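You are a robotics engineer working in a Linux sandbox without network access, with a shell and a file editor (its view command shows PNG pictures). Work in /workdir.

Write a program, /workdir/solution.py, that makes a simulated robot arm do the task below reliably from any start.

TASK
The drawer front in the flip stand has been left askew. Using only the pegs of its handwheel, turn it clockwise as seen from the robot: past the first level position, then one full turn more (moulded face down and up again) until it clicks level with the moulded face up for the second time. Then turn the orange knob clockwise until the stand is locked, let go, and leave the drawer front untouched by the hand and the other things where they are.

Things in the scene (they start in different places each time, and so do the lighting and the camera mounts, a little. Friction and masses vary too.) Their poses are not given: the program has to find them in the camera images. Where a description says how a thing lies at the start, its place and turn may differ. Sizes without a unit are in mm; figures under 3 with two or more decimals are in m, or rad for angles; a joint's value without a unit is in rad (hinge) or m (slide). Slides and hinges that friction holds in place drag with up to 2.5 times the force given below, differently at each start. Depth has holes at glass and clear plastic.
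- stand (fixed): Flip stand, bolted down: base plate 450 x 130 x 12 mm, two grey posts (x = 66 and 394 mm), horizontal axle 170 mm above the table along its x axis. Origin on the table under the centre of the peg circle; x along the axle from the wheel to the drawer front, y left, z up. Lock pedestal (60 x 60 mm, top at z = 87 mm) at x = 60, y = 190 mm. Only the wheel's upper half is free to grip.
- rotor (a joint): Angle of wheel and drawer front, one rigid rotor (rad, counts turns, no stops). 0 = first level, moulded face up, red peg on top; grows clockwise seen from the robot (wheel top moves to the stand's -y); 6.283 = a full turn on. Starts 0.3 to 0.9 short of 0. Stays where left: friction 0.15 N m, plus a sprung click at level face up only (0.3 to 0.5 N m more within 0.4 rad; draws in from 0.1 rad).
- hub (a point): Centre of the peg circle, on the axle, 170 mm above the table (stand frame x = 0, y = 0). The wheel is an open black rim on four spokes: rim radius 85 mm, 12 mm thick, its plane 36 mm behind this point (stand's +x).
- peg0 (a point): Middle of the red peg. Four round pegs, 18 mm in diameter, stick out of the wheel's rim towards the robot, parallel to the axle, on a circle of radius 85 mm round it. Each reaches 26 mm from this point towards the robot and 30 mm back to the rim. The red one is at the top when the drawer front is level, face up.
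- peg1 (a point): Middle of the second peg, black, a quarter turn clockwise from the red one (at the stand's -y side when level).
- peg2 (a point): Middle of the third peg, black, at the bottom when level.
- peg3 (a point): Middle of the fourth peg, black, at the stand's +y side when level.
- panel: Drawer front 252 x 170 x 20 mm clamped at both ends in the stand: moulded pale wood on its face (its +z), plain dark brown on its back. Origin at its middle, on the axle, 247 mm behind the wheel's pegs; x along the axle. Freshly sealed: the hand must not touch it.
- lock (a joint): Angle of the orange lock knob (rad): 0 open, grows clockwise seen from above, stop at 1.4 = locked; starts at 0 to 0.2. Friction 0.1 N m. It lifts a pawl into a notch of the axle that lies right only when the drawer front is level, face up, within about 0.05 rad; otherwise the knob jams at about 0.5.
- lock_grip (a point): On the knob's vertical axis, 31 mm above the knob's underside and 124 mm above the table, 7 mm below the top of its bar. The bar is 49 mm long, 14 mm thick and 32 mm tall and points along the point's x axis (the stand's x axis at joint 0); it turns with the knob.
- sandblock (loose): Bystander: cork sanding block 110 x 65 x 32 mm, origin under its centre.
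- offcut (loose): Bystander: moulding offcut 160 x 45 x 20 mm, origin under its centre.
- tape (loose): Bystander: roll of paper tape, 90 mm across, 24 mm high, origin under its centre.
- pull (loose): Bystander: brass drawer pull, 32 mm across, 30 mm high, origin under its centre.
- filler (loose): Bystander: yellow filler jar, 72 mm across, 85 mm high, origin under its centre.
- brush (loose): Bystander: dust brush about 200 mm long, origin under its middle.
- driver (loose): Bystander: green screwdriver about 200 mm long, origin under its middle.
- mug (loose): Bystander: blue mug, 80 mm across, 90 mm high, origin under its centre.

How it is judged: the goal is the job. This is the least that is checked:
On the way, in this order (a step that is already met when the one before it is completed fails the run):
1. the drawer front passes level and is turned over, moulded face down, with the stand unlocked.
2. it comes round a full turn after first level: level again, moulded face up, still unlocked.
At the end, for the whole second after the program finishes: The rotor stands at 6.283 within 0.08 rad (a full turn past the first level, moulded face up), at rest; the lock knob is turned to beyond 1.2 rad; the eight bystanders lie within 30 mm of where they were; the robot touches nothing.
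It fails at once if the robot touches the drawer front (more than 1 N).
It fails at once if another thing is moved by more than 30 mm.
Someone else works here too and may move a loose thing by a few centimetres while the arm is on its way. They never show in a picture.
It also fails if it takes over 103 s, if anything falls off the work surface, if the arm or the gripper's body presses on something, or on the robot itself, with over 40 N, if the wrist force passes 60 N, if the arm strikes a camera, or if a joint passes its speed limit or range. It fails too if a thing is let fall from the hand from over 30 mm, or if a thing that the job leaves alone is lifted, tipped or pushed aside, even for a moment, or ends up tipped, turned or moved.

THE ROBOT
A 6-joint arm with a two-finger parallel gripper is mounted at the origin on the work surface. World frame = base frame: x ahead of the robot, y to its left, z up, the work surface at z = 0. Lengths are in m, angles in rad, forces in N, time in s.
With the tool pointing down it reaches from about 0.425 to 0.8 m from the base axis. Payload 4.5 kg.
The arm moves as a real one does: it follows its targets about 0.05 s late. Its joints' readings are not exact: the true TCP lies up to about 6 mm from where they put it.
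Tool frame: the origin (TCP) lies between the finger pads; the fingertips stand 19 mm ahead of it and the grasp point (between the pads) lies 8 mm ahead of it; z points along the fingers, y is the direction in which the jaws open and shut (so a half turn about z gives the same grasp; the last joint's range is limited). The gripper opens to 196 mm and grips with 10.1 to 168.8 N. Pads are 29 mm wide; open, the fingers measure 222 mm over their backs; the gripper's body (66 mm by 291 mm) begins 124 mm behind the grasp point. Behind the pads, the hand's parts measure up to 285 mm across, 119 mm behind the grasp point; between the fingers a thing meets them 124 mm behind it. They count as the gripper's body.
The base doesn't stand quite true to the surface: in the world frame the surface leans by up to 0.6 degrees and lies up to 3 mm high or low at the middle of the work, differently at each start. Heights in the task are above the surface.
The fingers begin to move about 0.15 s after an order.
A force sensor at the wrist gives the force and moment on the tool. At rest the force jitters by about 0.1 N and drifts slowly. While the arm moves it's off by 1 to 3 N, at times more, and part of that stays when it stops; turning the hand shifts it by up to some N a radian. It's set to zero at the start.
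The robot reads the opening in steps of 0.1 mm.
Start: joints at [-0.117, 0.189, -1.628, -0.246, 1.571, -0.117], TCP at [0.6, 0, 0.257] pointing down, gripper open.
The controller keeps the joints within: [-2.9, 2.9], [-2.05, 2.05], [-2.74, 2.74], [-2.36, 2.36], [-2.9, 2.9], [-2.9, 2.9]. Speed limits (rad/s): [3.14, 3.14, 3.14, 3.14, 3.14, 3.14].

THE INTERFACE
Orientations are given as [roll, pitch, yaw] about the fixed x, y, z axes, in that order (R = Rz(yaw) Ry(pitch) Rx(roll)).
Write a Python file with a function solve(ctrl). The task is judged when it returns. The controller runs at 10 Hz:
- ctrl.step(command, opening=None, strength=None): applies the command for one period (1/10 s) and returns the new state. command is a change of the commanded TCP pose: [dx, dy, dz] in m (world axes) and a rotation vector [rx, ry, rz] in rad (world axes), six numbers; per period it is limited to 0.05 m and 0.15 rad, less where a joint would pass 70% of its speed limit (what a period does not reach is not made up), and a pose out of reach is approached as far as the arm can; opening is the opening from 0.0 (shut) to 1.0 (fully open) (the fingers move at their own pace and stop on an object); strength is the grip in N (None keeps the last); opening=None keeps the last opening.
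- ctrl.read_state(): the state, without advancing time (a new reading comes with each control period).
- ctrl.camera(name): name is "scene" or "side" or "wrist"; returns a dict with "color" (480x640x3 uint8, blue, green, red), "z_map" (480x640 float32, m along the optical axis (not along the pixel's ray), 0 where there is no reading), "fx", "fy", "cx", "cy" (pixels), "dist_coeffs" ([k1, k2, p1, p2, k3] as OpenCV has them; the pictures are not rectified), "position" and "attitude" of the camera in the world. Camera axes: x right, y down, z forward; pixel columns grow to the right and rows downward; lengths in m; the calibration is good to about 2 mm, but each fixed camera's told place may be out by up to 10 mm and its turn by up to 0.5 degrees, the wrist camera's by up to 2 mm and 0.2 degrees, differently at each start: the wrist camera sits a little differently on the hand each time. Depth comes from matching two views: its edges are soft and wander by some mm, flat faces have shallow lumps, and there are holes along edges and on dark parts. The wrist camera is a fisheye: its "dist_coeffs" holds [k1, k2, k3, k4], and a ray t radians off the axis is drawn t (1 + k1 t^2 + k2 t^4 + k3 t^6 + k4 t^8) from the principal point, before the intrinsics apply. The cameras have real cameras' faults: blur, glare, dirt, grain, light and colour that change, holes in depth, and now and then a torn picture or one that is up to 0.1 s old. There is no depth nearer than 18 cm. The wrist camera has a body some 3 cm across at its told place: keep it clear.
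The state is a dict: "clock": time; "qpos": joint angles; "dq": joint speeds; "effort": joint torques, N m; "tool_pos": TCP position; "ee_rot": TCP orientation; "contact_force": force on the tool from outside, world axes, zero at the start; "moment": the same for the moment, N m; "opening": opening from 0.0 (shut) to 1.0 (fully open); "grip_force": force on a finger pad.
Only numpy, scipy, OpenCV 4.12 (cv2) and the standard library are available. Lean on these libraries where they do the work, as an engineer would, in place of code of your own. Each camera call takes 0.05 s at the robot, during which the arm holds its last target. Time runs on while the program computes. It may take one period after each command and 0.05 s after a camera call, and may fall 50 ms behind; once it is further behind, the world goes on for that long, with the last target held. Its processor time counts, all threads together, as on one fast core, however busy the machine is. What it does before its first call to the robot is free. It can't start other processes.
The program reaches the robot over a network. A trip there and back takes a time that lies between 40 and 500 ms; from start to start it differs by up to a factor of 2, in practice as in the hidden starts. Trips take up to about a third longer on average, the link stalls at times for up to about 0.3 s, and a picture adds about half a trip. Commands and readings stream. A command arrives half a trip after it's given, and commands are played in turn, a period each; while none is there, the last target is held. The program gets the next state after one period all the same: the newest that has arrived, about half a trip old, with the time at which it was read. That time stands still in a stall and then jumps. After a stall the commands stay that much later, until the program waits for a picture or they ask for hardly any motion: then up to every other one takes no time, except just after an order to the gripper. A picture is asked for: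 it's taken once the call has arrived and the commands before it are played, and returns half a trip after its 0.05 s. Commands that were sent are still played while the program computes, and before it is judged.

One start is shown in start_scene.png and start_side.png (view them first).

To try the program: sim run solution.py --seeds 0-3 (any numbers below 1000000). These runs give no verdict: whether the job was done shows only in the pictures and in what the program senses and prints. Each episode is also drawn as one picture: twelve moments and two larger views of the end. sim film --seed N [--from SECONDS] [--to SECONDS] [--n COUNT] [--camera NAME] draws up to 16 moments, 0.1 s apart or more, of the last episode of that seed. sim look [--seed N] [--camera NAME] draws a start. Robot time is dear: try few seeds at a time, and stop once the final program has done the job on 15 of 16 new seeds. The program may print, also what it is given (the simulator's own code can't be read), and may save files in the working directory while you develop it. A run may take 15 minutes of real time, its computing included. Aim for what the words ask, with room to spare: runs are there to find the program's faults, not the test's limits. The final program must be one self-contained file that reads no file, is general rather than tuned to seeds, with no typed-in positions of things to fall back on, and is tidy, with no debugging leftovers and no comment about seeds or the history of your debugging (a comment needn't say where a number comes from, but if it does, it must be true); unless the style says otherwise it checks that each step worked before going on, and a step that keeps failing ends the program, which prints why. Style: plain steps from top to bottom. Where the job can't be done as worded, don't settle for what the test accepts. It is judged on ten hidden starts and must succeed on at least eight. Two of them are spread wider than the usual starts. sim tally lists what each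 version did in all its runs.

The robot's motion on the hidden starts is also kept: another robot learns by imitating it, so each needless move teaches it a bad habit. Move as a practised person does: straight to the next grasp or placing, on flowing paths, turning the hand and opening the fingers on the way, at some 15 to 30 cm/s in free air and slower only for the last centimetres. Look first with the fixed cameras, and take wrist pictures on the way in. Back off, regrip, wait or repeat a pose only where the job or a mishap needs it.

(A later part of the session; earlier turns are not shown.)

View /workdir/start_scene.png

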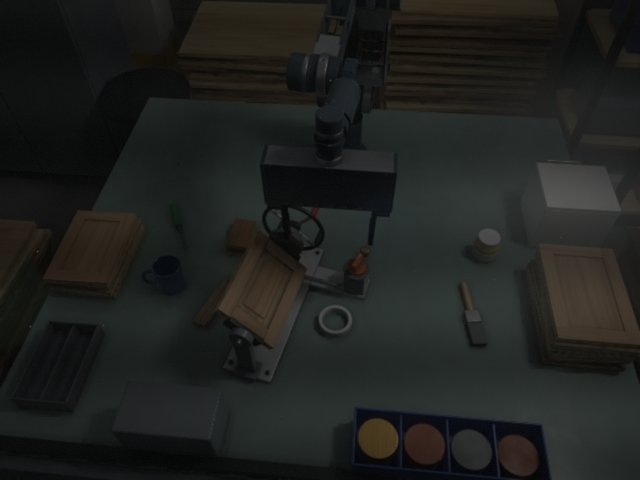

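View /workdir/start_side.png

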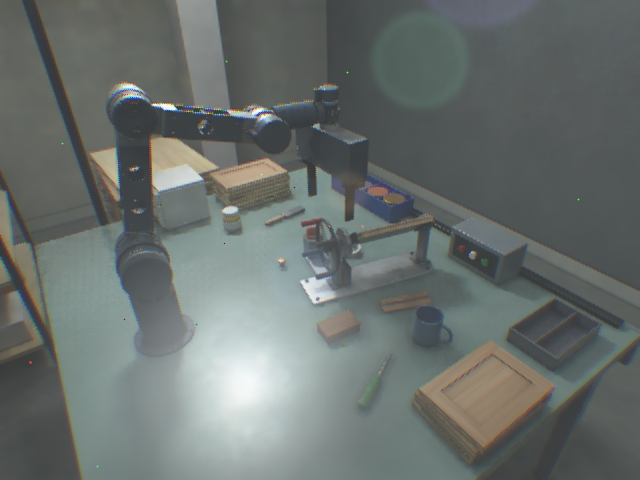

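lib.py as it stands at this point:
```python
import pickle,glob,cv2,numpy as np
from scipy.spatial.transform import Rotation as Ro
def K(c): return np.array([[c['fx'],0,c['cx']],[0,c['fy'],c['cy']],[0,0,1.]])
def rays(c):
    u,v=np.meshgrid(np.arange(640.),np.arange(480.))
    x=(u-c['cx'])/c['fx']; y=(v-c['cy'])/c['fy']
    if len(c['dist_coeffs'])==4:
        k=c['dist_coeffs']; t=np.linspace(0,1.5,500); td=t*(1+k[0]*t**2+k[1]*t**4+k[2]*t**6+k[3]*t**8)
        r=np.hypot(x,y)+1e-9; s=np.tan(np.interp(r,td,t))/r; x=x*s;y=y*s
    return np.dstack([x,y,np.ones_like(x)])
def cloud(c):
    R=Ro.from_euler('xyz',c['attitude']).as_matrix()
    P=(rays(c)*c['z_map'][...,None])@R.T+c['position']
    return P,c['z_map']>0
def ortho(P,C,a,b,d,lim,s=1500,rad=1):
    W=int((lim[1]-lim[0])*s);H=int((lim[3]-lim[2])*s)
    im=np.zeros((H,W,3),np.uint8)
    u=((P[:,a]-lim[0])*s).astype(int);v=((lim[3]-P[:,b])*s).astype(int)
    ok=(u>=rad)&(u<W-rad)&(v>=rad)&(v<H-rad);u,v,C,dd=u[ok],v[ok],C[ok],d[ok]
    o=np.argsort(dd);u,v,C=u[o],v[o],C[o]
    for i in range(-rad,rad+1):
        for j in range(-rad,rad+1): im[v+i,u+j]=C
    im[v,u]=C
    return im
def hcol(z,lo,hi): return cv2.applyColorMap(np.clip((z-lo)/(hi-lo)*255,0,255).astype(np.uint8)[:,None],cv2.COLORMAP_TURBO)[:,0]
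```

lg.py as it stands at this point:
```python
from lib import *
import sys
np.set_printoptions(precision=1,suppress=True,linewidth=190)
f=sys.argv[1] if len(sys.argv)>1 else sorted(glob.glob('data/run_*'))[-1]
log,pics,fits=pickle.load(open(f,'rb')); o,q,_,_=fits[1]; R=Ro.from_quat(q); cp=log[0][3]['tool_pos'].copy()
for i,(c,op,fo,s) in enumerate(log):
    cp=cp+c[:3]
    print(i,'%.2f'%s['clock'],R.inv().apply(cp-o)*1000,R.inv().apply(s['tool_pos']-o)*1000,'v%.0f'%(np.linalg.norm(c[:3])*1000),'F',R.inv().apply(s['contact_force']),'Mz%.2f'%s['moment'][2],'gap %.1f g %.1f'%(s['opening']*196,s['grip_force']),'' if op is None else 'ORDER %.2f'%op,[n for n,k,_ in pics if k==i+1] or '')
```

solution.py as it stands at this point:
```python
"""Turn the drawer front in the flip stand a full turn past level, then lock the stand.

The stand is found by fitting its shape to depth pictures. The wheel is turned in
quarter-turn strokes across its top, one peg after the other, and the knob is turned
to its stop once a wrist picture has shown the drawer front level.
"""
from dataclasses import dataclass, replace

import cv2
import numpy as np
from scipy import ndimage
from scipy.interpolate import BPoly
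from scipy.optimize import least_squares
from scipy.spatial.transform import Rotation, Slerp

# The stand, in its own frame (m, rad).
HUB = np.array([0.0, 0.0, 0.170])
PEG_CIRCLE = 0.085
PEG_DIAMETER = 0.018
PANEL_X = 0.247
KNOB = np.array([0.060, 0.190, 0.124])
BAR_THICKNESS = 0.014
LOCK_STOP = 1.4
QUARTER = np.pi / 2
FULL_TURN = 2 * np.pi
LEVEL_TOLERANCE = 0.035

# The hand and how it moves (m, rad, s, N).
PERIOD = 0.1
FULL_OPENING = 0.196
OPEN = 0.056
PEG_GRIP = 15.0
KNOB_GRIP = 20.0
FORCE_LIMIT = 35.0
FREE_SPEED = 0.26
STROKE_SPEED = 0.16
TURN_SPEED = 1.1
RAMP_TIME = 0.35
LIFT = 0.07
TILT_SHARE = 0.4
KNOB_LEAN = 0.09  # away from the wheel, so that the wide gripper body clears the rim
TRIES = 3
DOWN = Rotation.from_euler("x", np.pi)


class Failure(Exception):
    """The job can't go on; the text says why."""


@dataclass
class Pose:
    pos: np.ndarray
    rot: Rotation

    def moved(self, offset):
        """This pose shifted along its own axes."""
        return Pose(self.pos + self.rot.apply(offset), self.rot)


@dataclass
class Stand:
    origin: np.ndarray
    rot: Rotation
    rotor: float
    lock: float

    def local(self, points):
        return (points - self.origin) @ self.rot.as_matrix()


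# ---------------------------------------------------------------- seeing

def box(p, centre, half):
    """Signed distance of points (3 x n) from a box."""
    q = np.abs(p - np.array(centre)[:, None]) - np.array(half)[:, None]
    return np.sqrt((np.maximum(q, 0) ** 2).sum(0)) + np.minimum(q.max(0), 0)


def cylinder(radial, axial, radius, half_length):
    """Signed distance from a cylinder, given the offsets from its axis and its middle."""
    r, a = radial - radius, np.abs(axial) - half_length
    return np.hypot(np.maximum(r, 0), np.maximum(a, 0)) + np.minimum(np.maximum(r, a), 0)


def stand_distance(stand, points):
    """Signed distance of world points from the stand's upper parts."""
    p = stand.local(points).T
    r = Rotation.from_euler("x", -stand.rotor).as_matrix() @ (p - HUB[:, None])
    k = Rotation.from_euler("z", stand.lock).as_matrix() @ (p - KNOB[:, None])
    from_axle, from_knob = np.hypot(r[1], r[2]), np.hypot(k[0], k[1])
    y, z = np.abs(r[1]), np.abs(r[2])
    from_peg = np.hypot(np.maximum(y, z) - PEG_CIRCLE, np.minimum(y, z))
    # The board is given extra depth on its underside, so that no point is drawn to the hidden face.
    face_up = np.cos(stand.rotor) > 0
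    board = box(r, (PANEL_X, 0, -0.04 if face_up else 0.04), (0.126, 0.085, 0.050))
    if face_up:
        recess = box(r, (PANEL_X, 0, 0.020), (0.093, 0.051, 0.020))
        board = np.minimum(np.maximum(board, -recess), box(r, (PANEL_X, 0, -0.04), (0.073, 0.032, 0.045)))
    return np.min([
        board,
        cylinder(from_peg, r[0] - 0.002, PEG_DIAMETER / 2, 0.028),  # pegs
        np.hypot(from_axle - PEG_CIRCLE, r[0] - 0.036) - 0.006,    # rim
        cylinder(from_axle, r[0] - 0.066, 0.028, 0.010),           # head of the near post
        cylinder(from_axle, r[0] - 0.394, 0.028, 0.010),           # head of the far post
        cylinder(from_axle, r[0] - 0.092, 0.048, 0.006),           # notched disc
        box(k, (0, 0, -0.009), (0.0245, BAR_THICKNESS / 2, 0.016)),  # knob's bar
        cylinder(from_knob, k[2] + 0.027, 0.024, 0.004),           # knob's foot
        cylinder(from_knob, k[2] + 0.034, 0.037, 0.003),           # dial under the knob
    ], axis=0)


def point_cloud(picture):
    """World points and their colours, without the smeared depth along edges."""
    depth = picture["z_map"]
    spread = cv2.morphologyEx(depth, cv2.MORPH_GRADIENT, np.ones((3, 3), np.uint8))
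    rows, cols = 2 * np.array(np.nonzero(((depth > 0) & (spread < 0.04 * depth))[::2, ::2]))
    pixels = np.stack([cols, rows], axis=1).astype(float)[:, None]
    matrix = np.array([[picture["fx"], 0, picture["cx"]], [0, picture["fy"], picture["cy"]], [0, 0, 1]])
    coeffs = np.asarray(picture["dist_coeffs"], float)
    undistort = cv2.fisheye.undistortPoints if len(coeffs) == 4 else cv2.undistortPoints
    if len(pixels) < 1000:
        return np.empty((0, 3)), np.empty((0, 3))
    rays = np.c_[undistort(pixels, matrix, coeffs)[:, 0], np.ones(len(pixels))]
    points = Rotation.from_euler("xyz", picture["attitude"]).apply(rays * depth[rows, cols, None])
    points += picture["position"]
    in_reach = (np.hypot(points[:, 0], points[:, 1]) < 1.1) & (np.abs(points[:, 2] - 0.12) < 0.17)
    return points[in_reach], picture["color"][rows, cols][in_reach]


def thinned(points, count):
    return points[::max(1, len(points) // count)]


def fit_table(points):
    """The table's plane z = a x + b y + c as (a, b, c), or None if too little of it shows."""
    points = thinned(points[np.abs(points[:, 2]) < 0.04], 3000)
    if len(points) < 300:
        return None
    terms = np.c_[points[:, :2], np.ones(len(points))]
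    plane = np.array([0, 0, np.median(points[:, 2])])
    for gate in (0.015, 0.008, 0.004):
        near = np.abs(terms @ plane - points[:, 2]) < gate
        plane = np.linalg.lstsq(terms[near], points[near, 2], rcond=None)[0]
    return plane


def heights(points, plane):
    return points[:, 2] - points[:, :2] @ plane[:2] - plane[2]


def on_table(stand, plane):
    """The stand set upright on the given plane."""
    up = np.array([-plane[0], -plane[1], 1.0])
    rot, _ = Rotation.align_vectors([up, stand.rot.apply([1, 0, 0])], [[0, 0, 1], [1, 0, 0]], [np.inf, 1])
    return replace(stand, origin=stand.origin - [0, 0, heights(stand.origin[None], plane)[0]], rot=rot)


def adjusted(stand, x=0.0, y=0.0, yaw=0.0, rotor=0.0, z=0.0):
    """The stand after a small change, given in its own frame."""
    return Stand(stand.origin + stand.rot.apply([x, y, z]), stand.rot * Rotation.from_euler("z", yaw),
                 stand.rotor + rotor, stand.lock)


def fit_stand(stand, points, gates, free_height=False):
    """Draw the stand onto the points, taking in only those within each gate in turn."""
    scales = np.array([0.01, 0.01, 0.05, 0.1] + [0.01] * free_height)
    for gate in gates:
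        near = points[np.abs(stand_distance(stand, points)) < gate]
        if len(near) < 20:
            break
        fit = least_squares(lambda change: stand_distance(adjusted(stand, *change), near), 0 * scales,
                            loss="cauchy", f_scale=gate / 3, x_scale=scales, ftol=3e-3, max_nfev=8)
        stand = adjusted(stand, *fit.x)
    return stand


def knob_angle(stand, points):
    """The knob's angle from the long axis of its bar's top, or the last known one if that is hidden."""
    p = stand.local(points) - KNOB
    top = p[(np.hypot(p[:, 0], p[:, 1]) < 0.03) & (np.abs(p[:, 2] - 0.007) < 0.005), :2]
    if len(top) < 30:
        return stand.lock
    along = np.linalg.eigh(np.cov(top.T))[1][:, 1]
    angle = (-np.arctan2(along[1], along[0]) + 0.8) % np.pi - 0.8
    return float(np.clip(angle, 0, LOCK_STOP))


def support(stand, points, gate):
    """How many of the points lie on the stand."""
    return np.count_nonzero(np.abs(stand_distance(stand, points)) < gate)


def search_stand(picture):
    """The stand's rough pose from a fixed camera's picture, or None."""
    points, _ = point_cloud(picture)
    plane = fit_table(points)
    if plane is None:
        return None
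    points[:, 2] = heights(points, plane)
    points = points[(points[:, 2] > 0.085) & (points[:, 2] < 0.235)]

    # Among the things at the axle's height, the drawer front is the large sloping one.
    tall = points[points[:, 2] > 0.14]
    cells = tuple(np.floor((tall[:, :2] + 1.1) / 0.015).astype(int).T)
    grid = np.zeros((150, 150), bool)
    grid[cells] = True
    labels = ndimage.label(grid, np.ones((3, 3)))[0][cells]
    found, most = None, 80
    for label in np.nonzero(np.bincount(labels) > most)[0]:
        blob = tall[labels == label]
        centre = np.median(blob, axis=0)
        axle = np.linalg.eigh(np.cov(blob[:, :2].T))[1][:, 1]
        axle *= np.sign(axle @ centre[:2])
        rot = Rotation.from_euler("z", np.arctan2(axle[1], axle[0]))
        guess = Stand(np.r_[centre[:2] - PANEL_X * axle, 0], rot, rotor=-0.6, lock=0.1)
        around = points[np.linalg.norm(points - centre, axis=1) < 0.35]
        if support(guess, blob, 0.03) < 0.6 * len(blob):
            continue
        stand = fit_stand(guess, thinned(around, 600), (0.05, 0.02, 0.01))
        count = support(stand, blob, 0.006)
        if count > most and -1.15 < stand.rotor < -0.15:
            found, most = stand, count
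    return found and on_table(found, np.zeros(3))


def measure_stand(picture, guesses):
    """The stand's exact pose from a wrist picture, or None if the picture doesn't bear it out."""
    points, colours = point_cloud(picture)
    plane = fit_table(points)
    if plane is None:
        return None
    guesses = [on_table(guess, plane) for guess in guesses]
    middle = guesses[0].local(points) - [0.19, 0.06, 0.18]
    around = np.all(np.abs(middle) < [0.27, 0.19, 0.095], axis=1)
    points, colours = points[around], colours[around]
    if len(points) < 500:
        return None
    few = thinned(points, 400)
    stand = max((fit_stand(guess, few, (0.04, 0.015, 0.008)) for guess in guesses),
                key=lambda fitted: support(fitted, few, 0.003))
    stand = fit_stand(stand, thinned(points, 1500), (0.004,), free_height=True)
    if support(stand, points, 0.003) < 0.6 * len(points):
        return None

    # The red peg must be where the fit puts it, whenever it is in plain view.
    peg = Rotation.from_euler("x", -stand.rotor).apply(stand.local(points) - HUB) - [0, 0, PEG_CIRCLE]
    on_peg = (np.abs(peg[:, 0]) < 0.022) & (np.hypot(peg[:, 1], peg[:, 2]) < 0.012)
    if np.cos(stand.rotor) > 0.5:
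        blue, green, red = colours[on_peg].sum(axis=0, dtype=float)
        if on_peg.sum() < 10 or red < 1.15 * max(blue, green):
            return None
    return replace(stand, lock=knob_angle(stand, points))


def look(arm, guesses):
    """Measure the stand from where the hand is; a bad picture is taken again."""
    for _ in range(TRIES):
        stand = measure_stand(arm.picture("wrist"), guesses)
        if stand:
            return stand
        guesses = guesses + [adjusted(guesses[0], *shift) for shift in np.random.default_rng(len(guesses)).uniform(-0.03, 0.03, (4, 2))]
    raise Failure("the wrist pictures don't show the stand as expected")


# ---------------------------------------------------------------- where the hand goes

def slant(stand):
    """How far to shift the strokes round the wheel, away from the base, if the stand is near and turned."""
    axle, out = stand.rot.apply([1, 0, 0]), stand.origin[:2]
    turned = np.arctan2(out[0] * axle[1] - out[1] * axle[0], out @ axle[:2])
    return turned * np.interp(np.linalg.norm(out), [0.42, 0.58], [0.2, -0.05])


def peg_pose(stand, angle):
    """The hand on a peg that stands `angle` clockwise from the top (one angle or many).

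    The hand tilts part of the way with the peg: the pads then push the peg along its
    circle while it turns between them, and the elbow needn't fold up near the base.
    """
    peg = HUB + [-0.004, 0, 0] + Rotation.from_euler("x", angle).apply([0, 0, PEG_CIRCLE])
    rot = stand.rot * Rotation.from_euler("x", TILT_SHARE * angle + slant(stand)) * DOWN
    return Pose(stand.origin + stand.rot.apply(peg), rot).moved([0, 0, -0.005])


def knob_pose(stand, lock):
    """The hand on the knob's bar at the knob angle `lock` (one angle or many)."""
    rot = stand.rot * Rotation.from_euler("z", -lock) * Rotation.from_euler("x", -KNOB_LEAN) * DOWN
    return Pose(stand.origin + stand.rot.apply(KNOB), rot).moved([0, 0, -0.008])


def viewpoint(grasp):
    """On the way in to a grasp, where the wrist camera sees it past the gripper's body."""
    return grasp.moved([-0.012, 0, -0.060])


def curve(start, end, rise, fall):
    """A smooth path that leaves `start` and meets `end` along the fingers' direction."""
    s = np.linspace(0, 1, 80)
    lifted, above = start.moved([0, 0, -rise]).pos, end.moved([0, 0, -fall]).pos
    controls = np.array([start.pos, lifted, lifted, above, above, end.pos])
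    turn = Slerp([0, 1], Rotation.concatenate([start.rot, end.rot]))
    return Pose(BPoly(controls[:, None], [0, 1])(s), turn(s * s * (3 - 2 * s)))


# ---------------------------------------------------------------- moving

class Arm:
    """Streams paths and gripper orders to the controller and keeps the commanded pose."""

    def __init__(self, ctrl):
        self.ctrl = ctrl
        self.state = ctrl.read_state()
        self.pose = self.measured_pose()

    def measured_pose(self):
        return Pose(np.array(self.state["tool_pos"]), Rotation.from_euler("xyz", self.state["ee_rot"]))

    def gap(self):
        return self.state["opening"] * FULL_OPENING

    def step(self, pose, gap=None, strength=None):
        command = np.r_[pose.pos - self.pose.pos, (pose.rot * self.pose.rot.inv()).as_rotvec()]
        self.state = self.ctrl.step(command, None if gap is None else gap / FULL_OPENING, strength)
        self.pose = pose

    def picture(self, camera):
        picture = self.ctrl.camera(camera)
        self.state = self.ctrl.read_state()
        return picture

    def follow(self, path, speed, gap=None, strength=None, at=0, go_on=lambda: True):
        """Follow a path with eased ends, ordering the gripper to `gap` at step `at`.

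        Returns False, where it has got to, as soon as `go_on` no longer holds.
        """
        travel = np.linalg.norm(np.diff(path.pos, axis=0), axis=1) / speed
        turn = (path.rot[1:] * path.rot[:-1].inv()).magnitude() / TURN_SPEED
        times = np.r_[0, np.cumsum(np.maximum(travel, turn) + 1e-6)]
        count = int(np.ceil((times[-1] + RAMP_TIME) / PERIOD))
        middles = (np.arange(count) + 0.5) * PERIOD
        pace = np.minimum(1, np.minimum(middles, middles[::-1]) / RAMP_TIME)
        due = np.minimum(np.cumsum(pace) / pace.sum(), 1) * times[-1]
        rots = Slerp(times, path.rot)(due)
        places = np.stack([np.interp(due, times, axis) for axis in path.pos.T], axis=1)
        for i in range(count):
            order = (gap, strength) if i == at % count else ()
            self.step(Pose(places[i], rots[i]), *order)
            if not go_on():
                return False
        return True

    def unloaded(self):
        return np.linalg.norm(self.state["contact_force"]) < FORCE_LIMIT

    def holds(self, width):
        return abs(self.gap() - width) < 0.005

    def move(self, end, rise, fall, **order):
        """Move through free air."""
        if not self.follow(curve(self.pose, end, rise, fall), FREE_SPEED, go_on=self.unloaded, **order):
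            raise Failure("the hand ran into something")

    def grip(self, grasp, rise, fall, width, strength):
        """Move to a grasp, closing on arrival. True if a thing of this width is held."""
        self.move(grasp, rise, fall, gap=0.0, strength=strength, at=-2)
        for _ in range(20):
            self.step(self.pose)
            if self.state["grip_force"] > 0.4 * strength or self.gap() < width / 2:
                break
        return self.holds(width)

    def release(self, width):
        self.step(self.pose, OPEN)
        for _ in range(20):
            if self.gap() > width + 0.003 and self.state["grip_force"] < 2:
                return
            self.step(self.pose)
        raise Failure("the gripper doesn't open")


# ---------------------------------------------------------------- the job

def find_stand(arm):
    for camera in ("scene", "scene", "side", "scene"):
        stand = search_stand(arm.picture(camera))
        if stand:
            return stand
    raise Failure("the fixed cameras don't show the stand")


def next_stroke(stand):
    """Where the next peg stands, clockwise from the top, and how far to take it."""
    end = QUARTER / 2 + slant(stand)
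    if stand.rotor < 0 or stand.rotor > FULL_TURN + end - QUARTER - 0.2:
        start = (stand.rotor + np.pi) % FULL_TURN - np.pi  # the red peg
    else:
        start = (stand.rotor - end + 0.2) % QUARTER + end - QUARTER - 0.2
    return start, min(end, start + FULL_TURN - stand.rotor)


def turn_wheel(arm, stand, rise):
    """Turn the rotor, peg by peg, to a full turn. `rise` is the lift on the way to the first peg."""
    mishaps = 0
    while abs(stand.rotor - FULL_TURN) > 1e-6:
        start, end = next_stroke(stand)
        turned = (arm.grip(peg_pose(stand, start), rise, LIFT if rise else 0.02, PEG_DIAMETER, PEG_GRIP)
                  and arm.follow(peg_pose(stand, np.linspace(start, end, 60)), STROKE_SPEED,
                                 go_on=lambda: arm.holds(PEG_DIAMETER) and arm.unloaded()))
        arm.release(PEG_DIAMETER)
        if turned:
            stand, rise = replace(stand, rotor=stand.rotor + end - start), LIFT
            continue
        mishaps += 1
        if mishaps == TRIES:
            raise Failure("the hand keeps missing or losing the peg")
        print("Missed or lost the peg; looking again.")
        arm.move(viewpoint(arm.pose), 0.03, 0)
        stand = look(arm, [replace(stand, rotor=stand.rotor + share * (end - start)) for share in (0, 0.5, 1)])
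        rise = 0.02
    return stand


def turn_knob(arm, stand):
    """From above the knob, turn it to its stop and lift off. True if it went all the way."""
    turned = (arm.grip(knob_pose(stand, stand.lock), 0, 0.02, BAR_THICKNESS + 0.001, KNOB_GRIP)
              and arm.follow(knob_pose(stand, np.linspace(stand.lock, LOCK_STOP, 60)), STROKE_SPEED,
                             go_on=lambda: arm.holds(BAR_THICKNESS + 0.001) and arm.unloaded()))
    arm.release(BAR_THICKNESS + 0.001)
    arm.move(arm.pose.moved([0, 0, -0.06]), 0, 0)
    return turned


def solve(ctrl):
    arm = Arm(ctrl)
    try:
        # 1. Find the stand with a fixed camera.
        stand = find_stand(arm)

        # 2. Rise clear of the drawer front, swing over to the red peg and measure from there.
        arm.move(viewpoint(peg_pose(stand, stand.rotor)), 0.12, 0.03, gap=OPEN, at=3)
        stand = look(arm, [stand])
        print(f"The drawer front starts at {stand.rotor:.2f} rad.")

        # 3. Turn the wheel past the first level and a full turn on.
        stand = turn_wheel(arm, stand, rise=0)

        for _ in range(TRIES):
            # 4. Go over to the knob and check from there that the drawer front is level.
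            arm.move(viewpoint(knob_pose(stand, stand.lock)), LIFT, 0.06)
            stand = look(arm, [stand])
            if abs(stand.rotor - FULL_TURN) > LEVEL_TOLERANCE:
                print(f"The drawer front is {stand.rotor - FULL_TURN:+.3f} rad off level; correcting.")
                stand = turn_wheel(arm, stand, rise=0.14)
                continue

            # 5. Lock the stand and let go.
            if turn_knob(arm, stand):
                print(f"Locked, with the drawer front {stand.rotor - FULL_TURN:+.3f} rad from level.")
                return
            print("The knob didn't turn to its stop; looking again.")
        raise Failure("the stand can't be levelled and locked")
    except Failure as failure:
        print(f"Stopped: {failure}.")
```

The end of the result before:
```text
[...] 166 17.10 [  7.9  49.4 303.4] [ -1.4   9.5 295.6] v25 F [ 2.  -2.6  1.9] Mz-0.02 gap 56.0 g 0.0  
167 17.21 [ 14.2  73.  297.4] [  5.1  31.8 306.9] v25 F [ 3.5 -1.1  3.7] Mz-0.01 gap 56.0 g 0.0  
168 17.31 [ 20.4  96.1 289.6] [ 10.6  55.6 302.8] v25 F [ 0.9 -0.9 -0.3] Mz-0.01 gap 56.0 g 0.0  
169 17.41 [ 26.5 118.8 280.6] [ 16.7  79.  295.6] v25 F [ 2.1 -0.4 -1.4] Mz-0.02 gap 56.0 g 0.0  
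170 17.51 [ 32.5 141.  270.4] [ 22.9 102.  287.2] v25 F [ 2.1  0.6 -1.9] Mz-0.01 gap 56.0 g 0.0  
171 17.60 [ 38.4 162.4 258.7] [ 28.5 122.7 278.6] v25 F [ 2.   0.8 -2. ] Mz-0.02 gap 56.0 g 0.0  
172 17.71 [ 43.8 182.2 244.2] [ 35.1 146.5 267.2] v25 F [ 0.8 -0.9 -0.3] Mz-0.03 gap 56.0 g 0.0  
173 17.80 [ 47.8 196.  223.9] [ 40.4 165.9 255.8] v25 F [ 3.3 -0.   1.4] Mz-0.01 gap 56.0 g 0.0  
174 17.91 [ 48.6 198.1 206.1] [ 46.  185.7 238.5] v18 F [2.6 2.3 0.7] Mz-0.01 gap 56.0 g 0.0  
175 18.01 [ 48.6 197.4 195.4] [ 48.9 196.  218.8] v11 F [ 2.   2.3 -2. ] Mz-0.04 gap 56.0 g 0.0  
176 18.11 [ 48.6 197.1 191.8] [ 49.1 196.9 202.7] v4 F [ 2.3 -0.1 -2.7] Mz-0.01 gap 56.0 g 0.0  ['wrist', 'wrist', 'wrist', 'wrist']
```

```bash
cd /workdir; cat > t3.py <<'E'
from lib import *
from solution import *
import sys
log,pics,fits=pickle.load(open(sorted(glob.glob('data/run_*'))[-1],'rb'))
o,q,_,l=fits[1]; s=Stand(o,Rotation.from_quat(q),2*np.pi,l); c=pics[2][2]
P,C=point_cloud(c); s=on_table(s,fit_table(P)); m=s.local(P)-[.19,.06,.18]; a=np.all(np.abs(m)<[.27,.19,.095],axis=1);P=P[a];C=C[a]
s=fit_stand(s,P,(.04,.015,.008,.004),True); print(s,s.rot.as_euler('xyz'),support(s,P,.003),len(P))
d=stand_distance(s,P); L=s.local(P)
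im=ortho(L,hcol(np.abs(d),0,.01),0,1,L[:,2],(-.1,.46,-.14,.26),1500)
cv2.imwrite('pics/o.png',np.hstack([cv2.resize(c['color'],(800,600)),im[:600]]))
E
python3 t3.py
```

View /workdir/pics/o.png

```text
Stand(origin=array([0.45282534, 0.05200078, 0.00637719]), rot=Rotation.from_matrix(array([[ 0.8968279 ,  0.44231416, -0.00760904],
                            [-0.44235953,  0.89681839, -0.00590101],
                            [ 0.00421382,  0.00865812,  0.99995364]])), rotor=np.float64(6.286353168848394), lock=0.0847040905538925) [ 0.0086583  -0.00421384 -0.4582323 ] 3609 4085
```

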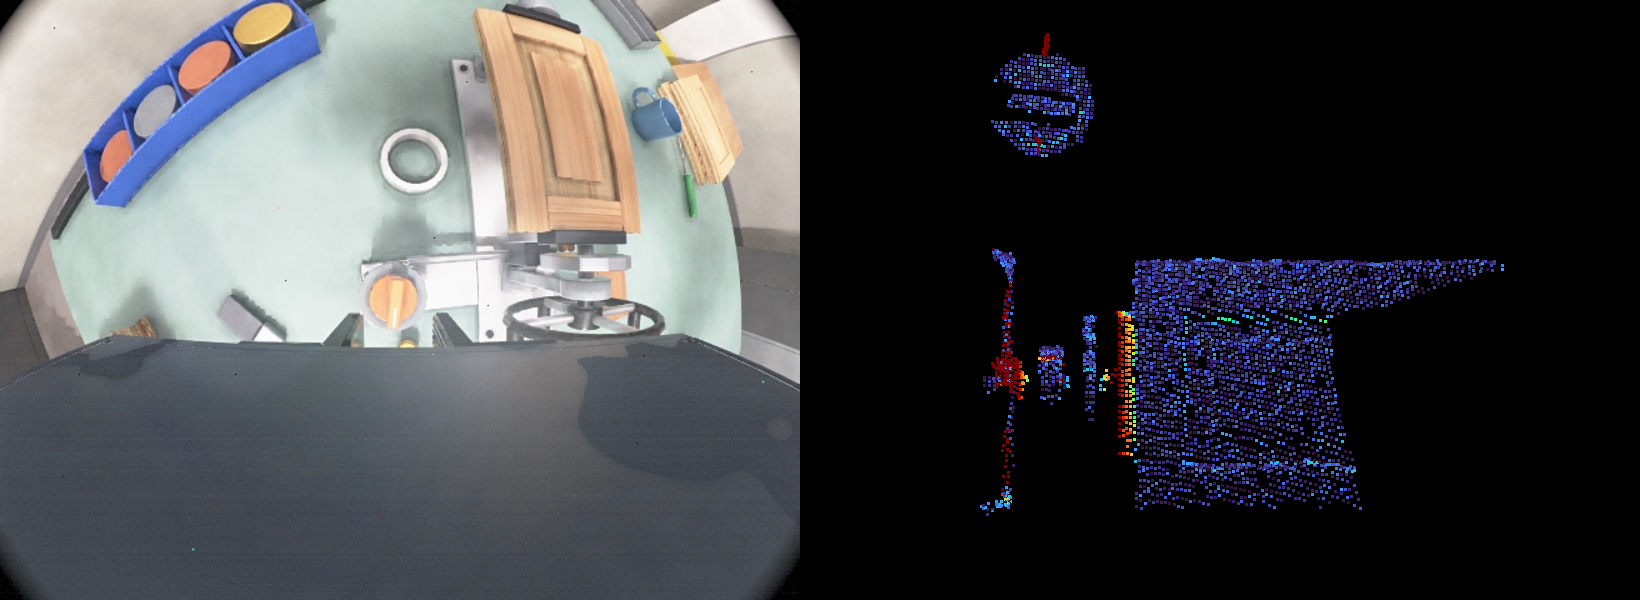

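```bash
cd /workdir; python3 - <<'E'
s=open('solution.py').read()
a=s.index('    if support(stand, points, 0.003) < 0.6');b=s.index('    return replace(stand, lock=knob_angle')
s=s[:a]+'''    # Most points must lie on the stand, and fewer on it if its drawer front were the other way up.
    turned_over = adjusted(stand, rotor=np.pi)
    if support(stand, points, 0.003) < max(0.55 * len(points), support(turned_over, points, 0.003)):
        return None
'''+s[b:]
s=s.replace("World points and their colours, without","World points within the arm's reach, without")
s=s.replace("return np.empty((0, 3)), np.empty((0, 3))","return np.empty((0, 3))")
s=s.replace('''    return points[in_reach], picture["color"][rows, cols][in_reach]''','    return points[in_reach]')
s=s.replace("points, _ = point_cloud","points = point_cloud").replace("points, colours = point_cloud","points = point_cloud")
s=s.replace("""    around = np.all(np.abs(middle) < [0.27, 0.19, 0.095], axis=1)
    points, colours = points[around], colours[around]
""","""    points = points[np.all(np.abs(middle) < [0.27, 0.19, 0.095], axis=1)]
""")
s=s.replace("strength=strength, at=-2","strength=strength, at=-3")
s=s.replace("""STROKE_SPEED,
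                                 go_on=lambda: arm.holds(PEG""","""STROKE_SPEED, gap=OPEN, at=-1,
                                 go_on=lambda: arm.holds(PEG""")
open('solution.py','w').write(s)
E
cat solution.py wrap.py > dev.py; sim run dev.py --seeds 1-2; python3 lg.py | tail -62
```

```text
seed 1: ran (23.72 s, 0.09 s of it while the program computed)
  peaks (forces smoothed over 0.04 s; joint_speed as a share of its limit): {'wrist_N': 23.91, 'joint_speed': 0.34}
  printed:
    fit [0.5045, 0.0115, 0.0, 0.4211, -0.8795, 0.1] cpu 0.19
    fit [0.5064, 0.0061, 0.0039, 0.4387, -0.8779, 0.1516] cpu 0.09
    The drawer front starts at -0.88 rad.
    fit [0.5058, 0.0062, 0.0039, 0.4375, 6.2836, 0.094] cpu 0.05
    Locked, with the drawer front +0.000 rad from level.
    final
    fit [0.5052, 0.0071, 0.0037, 0.4386, 6.2835, 1.3759] cpu 0.08
    data/run_1799216058476.pkl
seed 2: ran (23.02 s, 0.07 s of it while the program computed)
  peaks (forces smoothed over 0.04 s; joint_speed as a share of its limit): {'wrist_N': 35.92, 'joint_speed': 0.37}
  printed:
    fit [0.4423, -0.0782, 0.0, -0.7469, -0.5889, 0.1] cpu 0.15
    fit [0.4473, -0.0876, 0.0009, -0.7413, -0.5901, 0.1165] cpu 0.07
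    The drawer front starts at -0.59 rad.
    fit [0.4456, -0.0852, 0.0006, -0.7464, 6.285, 0.1162] cpu 0.09
    Locked, with the drawer front +0.002 rad from level.
    final
    fit [0.4469, -0.0828, 0.0007, -0.7424, 6.2858, 1.4] cpu 0.10
    data/run_1799216052959.pkl
seed 1 drawn, picture: /workdir/pics/film_6_1.png
seed 2 drawn, picture: /workdir/pics/film_6_2.png
2 run
150 15.67 [ -4.   59.8 236.6] [ -3.5  60.6 237.1] v0 F [-5.2 10.3  6.2] Mz-0.51 gap 17.7 g 15.4  
151 15.75 [ -4.   58.2 237.9] [ -3.5  60.6 237.1] v2 F [-5.1 10.4  6.4] Mz-0.50 gap 17.7 g 15.0  
152 15.86 [ -4.   53.5 241.9] [ -3.5  60.6 237.1] v6 F [-4.9 12.   6.7] Mz-0.51 gap 17.7 g 15.0  
153 15.97 [ -4.   45.  247.6] [ -3.5  60.1 237.4] v10 F [-5.7 18.1  8. ] Mz-0.57 gap 17.7 g 15.0  
154 16.07 [ -4.  32. 254.] [ -3.5  56.8 240.3] v14 F [-7.7 21.6  6.5] Mz-0.58 gap 17.7 g 15.1  
155 16.17 [ -4.   18.2 258.1] [ -3.4  49.  246.2] v14 F [-9.4 23.9 10.8] Mz-0.58 gap 17.7 g 15.1  
156 16.26 [ -4.    8.1 259.6] [ -3.2  37.1 253. ] v10 F [-6.2 16.   9.3] Mz-0.32 gap 17.7 g 15.1  
157 16.37 [ -4.    1.9 260. ] [ -2.9  22.1 258.6] v6 F [-5.4 11.2 10.3] Mz-0.15 gap 17.7 g 15.1  
158 16.47 [ -4.   -0.1 260. ] [ -2.9  10.1 261. ] v2 F [-0.1  5.2  5.8] Mz-0.04 gap 17.7 g 15.0 ORDER 0.29 
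159 16.57 [ -4.   -0.1 260. ] [ -3.    3.  261.5] v0 F [2.5 2.7 4.3] Mz-0.05 gap 17.7 g 15.0 ORDER 0.29 
160 16.67 [ -4.   -0.1 260. ] [ -3.    0.4 261.5] v0 F [3.2 4.  5.7] Mz-0.05 gap 17.7 g 15.0  
161 16.74 [ -4.   -0.1 260. ] [ -3.6  -0.5 261.1] v0 F [ 1.3  0.7 -0. ] Mz0.03 gap 23.8 g 0.0  
162 16.86 [ -4.   -0.2 263.7] [ -3.8  -0.7 260.9] v4 F [ 1.6  0.8 -0.1] Mz0.03 gap 47.0 g 0.0  
163 16.96 [ -3.9  -0.4 274.6] [ -3.8  -0.6 260.9] v11 F [2.2 0.2 0.8] Mz0.04 gap 54.9 g 0.0  
164 17.07 [ -3.2   2.1 292.5] [ -4.5  -0.2 262.4] v18 F [ 1.3  0.9 -3.9] Mz0.02 gap 56.0 g 0.0  
165 17.15 [  2.1  21.7 305.4] [ -4.5  -0.2 270.3] v24 F [ 2.8  1.1 -1.8] Mz0.02 gap 56.0 g 0.0  
166 17.27 [  8.6  46.2 303.1] [ -3.5   1.9 289.6] v25 F [-1.9 -9.2  0.4] Mz0.03 gap 56.0 g 0.0  
167 17.36 [ 14.9  70.1 297. ] [  1.2  16.9 302.8] v26 F [-0.1 -3.1  2.2] Mz0.03 gap 56.0 g 0.0  
168 17.47 [ 21.1  93.6 289.2] [  8.4  42.8 304.2] v26 F [1.9 0.4 1.6] Mz0.01 gap 56.0 g 0.0  
169 17.57 [ 27.2 116.7 280.3] [ 14.5  67.3 297.9] v26 F [ 0.7  1.5 -0. ] Mz0.02 gap 56.0 g 0.0  
170 17.66 [ 33.2 139.4 270.2] [ 20.1  89.  291.3] v26 F [0.3 1.5 0.4] Mz0.01 gap 56.0 g 0.0  
171 17.76 [ 39.  161.4 258.6] [ 26.3 112.1 282.9] v26 F [0.7 1.  0.9] Mz0.01 gap 56.0 g 0.0  
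172 17.87 [ 44.4 181.8 244.4] [ 32.8 136.8 272.2] v25 F [2.4 0.3 1.6] Mz0.01 gap 56.0 g 0.0  
173 17.96 [ 48.4 196.5 224.2] [ 38.2 157.  261.8] v25 F [1.5 1.5 0.4] Mz0.03 gap 56.0 g 0.0  
174 18.07 [ 49.2 198.8 206.3] [ 44.3 179.2 246.8] v18 F [2.6 4.  3.7] Mz0.02 gap 56.0 g 0.0  
175 18.16 [ 49.1 198.2 195.4] [ 48.2 193.4 229.3] v11 F [3.  6.6 0.3] Mz0.01 gap 56.0 g 0.0  
176 18.27 [ 49.1 197.8 191.7] [ 49.1 198.5 208.8] v4 F [ 2.5  2.5 -1.8] Mz0.01 gap 56.0 g 0.0  ['wrist']
177 18.66 [ 49.9 197.4 188.5] [ 49.3 197.8 192.4] v3 F [1.1 0.6 0.3] Mz0.01 gap 56.0 g 0.0  
178 18.75 [ 52.6 196.2 178.7] [ 49.7 197.8 192.2] v10 F [0.9 0.6 2.1] Mz-0.00 gap 56.0 g 0.0  
179 18.86 [ 56.6 194.1 162.3] [ 51.3 197.1 187.4] v17 F [1.  1.3 3.2] Mz0.02 gap 56.0 g 0.0  
180 18.96 [ 59.4 192.2 145.6] [ 53.  196.  178.2] v17 F [-0.8  1.6  3.6] Mz-0.02 gap 56.0 g 0.0 ORDER 0.00 
181 19.06 [ 59.8 191.3 135.5] [ 57.2 194.  163.6] v10 F [0.7 0.7 0.3] Mz0.03 gap 56.0 g 0.0  
182 19.15 [ 59.7 191.  132.1] [ 59.3 192.3 147.8] v3 F [ 1.7 -0.9 -3.9] Mz0.04 gap 56.0 g 0.0  
183 19.25 [ 59.7 191.  132.1] [ 59.4 191.2 136.4] v0 F [ 2.5 -0.2 -2. ] Mz0.02 gap 45.5 g 0.0  
184 19.35 [ 59.7 191.  132.1] [ 59.5 190.8 132.4] v0 F [ 1.7  0.7 -1.3] Mz0.03 gap 24.8 g 0.0  
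185 19.46 [ 59.7 191.  132.1] [ 59.8 192.  132.1] v0 F [-1.5  6.3  2.7] Mz-0.12 gap 14.8 g 19.6  
186 19.55 [ 59.8 191.  132.1] [ 59.8 192.  132.1] v0 F [-1.3  6.7  2.6] Mz-0.13 gap 14.8 g 19.6  
187 19.66 [ 59.8 191.  132.1] [ 59.8 192.  132.1] v0 F [-1.7  6.6  2.9] Mz-0.10 gap 14.8 g 19.6  
188 19.76 [ 59.8 191.  132.1] [ 59.7 192.  132.1] v0 F [0.3 6.2 0.6] Mz0.10 gap 14.8 g 19.6  
189 19.86 [ 59.9 190.9 132.1] [ 59.7 192.1 132.1] v0 F [ 2.3  6.1 -2.4] Mz0.15 gap 14.8 g 19.5  
190 19.95 [ 60.  190.9 132.1] [ 59.8 192.1 132.1] v0 F [ 3.   6.  -2.8] Mz0.15 gap 14.8 g 19.5  
191 20.05 [ 60.  190.9 132.1] [ 59.9 192.2 132.1] v0 F [ 3.3  5.9 -4. ] Mz0.15 gap 14.8 g 19.5  
192 20.16 [ 60.1 190.8 132.1] [ 60.  192.3 132.1] v0 F [ 4.2  6.2 -3.8] Mz0.15 gap 14.8 g 19.5  
193 20.26 [ 60.2 190.8 132.1] [ 60.1 192.4 132.1] v0 F [ 6.   5.7 -5.6] Mz0.14 gap 14.8 g 19.5  
194 20.36 [ 60.2 190.7 132.1] [ 60.2 192.4 132.1] v0 F [ 5.4  6.  -6.3] Mz0.13 gap 14.8 g 19.5  
195 20.46 [ 60.3 190.7 132.1] [ 60.4 192.4 132.1] v0 F [ 7.4  5.  -8.9] Mz0.13 gap 14.8 g 19.4  
196 20.56 [ 60.3 190.6 132.1] [ 60.5 192.4 132.1] v0 F [ 7.2  5.4 -8.9] Mz0.12 gap 14.8 g 19.4  
197 20.66 [ 60.3 190.5 132.1] [ 60.6 192.4 132.1] v0 F [  7.8   5.3 -10.4] Mz0.11 gap 14.8 g 19.4  
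198 20.75 [ 60.4 190.5 132.1] [ 60.7 192.4 132.1] v0 F [  9.2   5.8 -12. ] Mz0.09 gap 14.8 g 19.4  
199 20.86 [ 60.4 190.4 132.1] [ 60.8 192.3 132.1] v0 F [ 10.1   5.4 -13. ] Mz0.07 gap 14.8 g 19.4  
200 20.96 [ 60.4 190.4 132.1] [ 60.9 192.3 132.1] v0 F [ 11.4   5.8 -14.7] Mz0.01 gap 15.0 g 19.4  
201 21.05 [ 60.4 190.4 132.1] [ 61.  192.2 132.1] v0 F [ 12.3   5.7 -15.1] Mz-0.03 gap 15.0 g 19.4  
202 21.16 [ 60.4 190.4 132.1] [ 61.1 192.2 132.1] v0 F [ 13.3   6.  -16.2] Mz-0.03 gap 15.0 g 19.4 ORDER 0.29 
203 21.26 [ 60.4 190.4 132.1] [ 61.1 192.2 132.1] v0 F [ 13.    6.4 -16. ] Mz-0.04 gap 15.0 g 19.4  
204 21.35 [ 60.4 190.4 132.1] [ 61.1 192.2 132.1] v0 F [ 12.9   6.5 -15.8] Mz-0.02 gap 15.0 g 19.4  
205 21.43 [ 60.4 190.4 132.1] [ 60.6 191.1 132. ] v0 F [-3.3  0.3 -0.2] Mz-0.04 gap 21.1 g 0.0  
206 21.56 [ 60.7 190.4 135.4] [ 60.3 190.3 131.8] v3 F [-2.6  1.2  0.4] Mz-0.03 gap 46.1 g 0.0  
207 21.66 [ 61.6 190.6 145.3] [ 60.3 190.2 131.9] v10 F [-2.4  1.2 -0.7] Mz-0.03 gap 54.8 g 0.0  
208 21.76 [ 63.  190.8 161.9] [ 60.3 190.2 134.9] v17 F [-2.4  0.8 -2.2] Mz-0.03 gap 55.8 g 0.0  
209 21.86 [ 64.5 191.1 178.5] [ 61.2 190.1 144.2] v17 F [-3.2  0.7 -1.3] Mz-0.05 gap 56.0 g 0.0  
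210 21.95 [ 65.4 191.2 188.5] [ 62.6 190.  158.7] v10 F [-2.5  1.1 -0.5] Mz-0.05 gap 56.0 g 0.0  
211 22.05 [ 65.7 191.3 191.8] [ 64.5 190.1 175.9] v3 F [-2.6  0.   2.2] Mz-0.04 gap 56.0 g 0.0  ['wrist']
```

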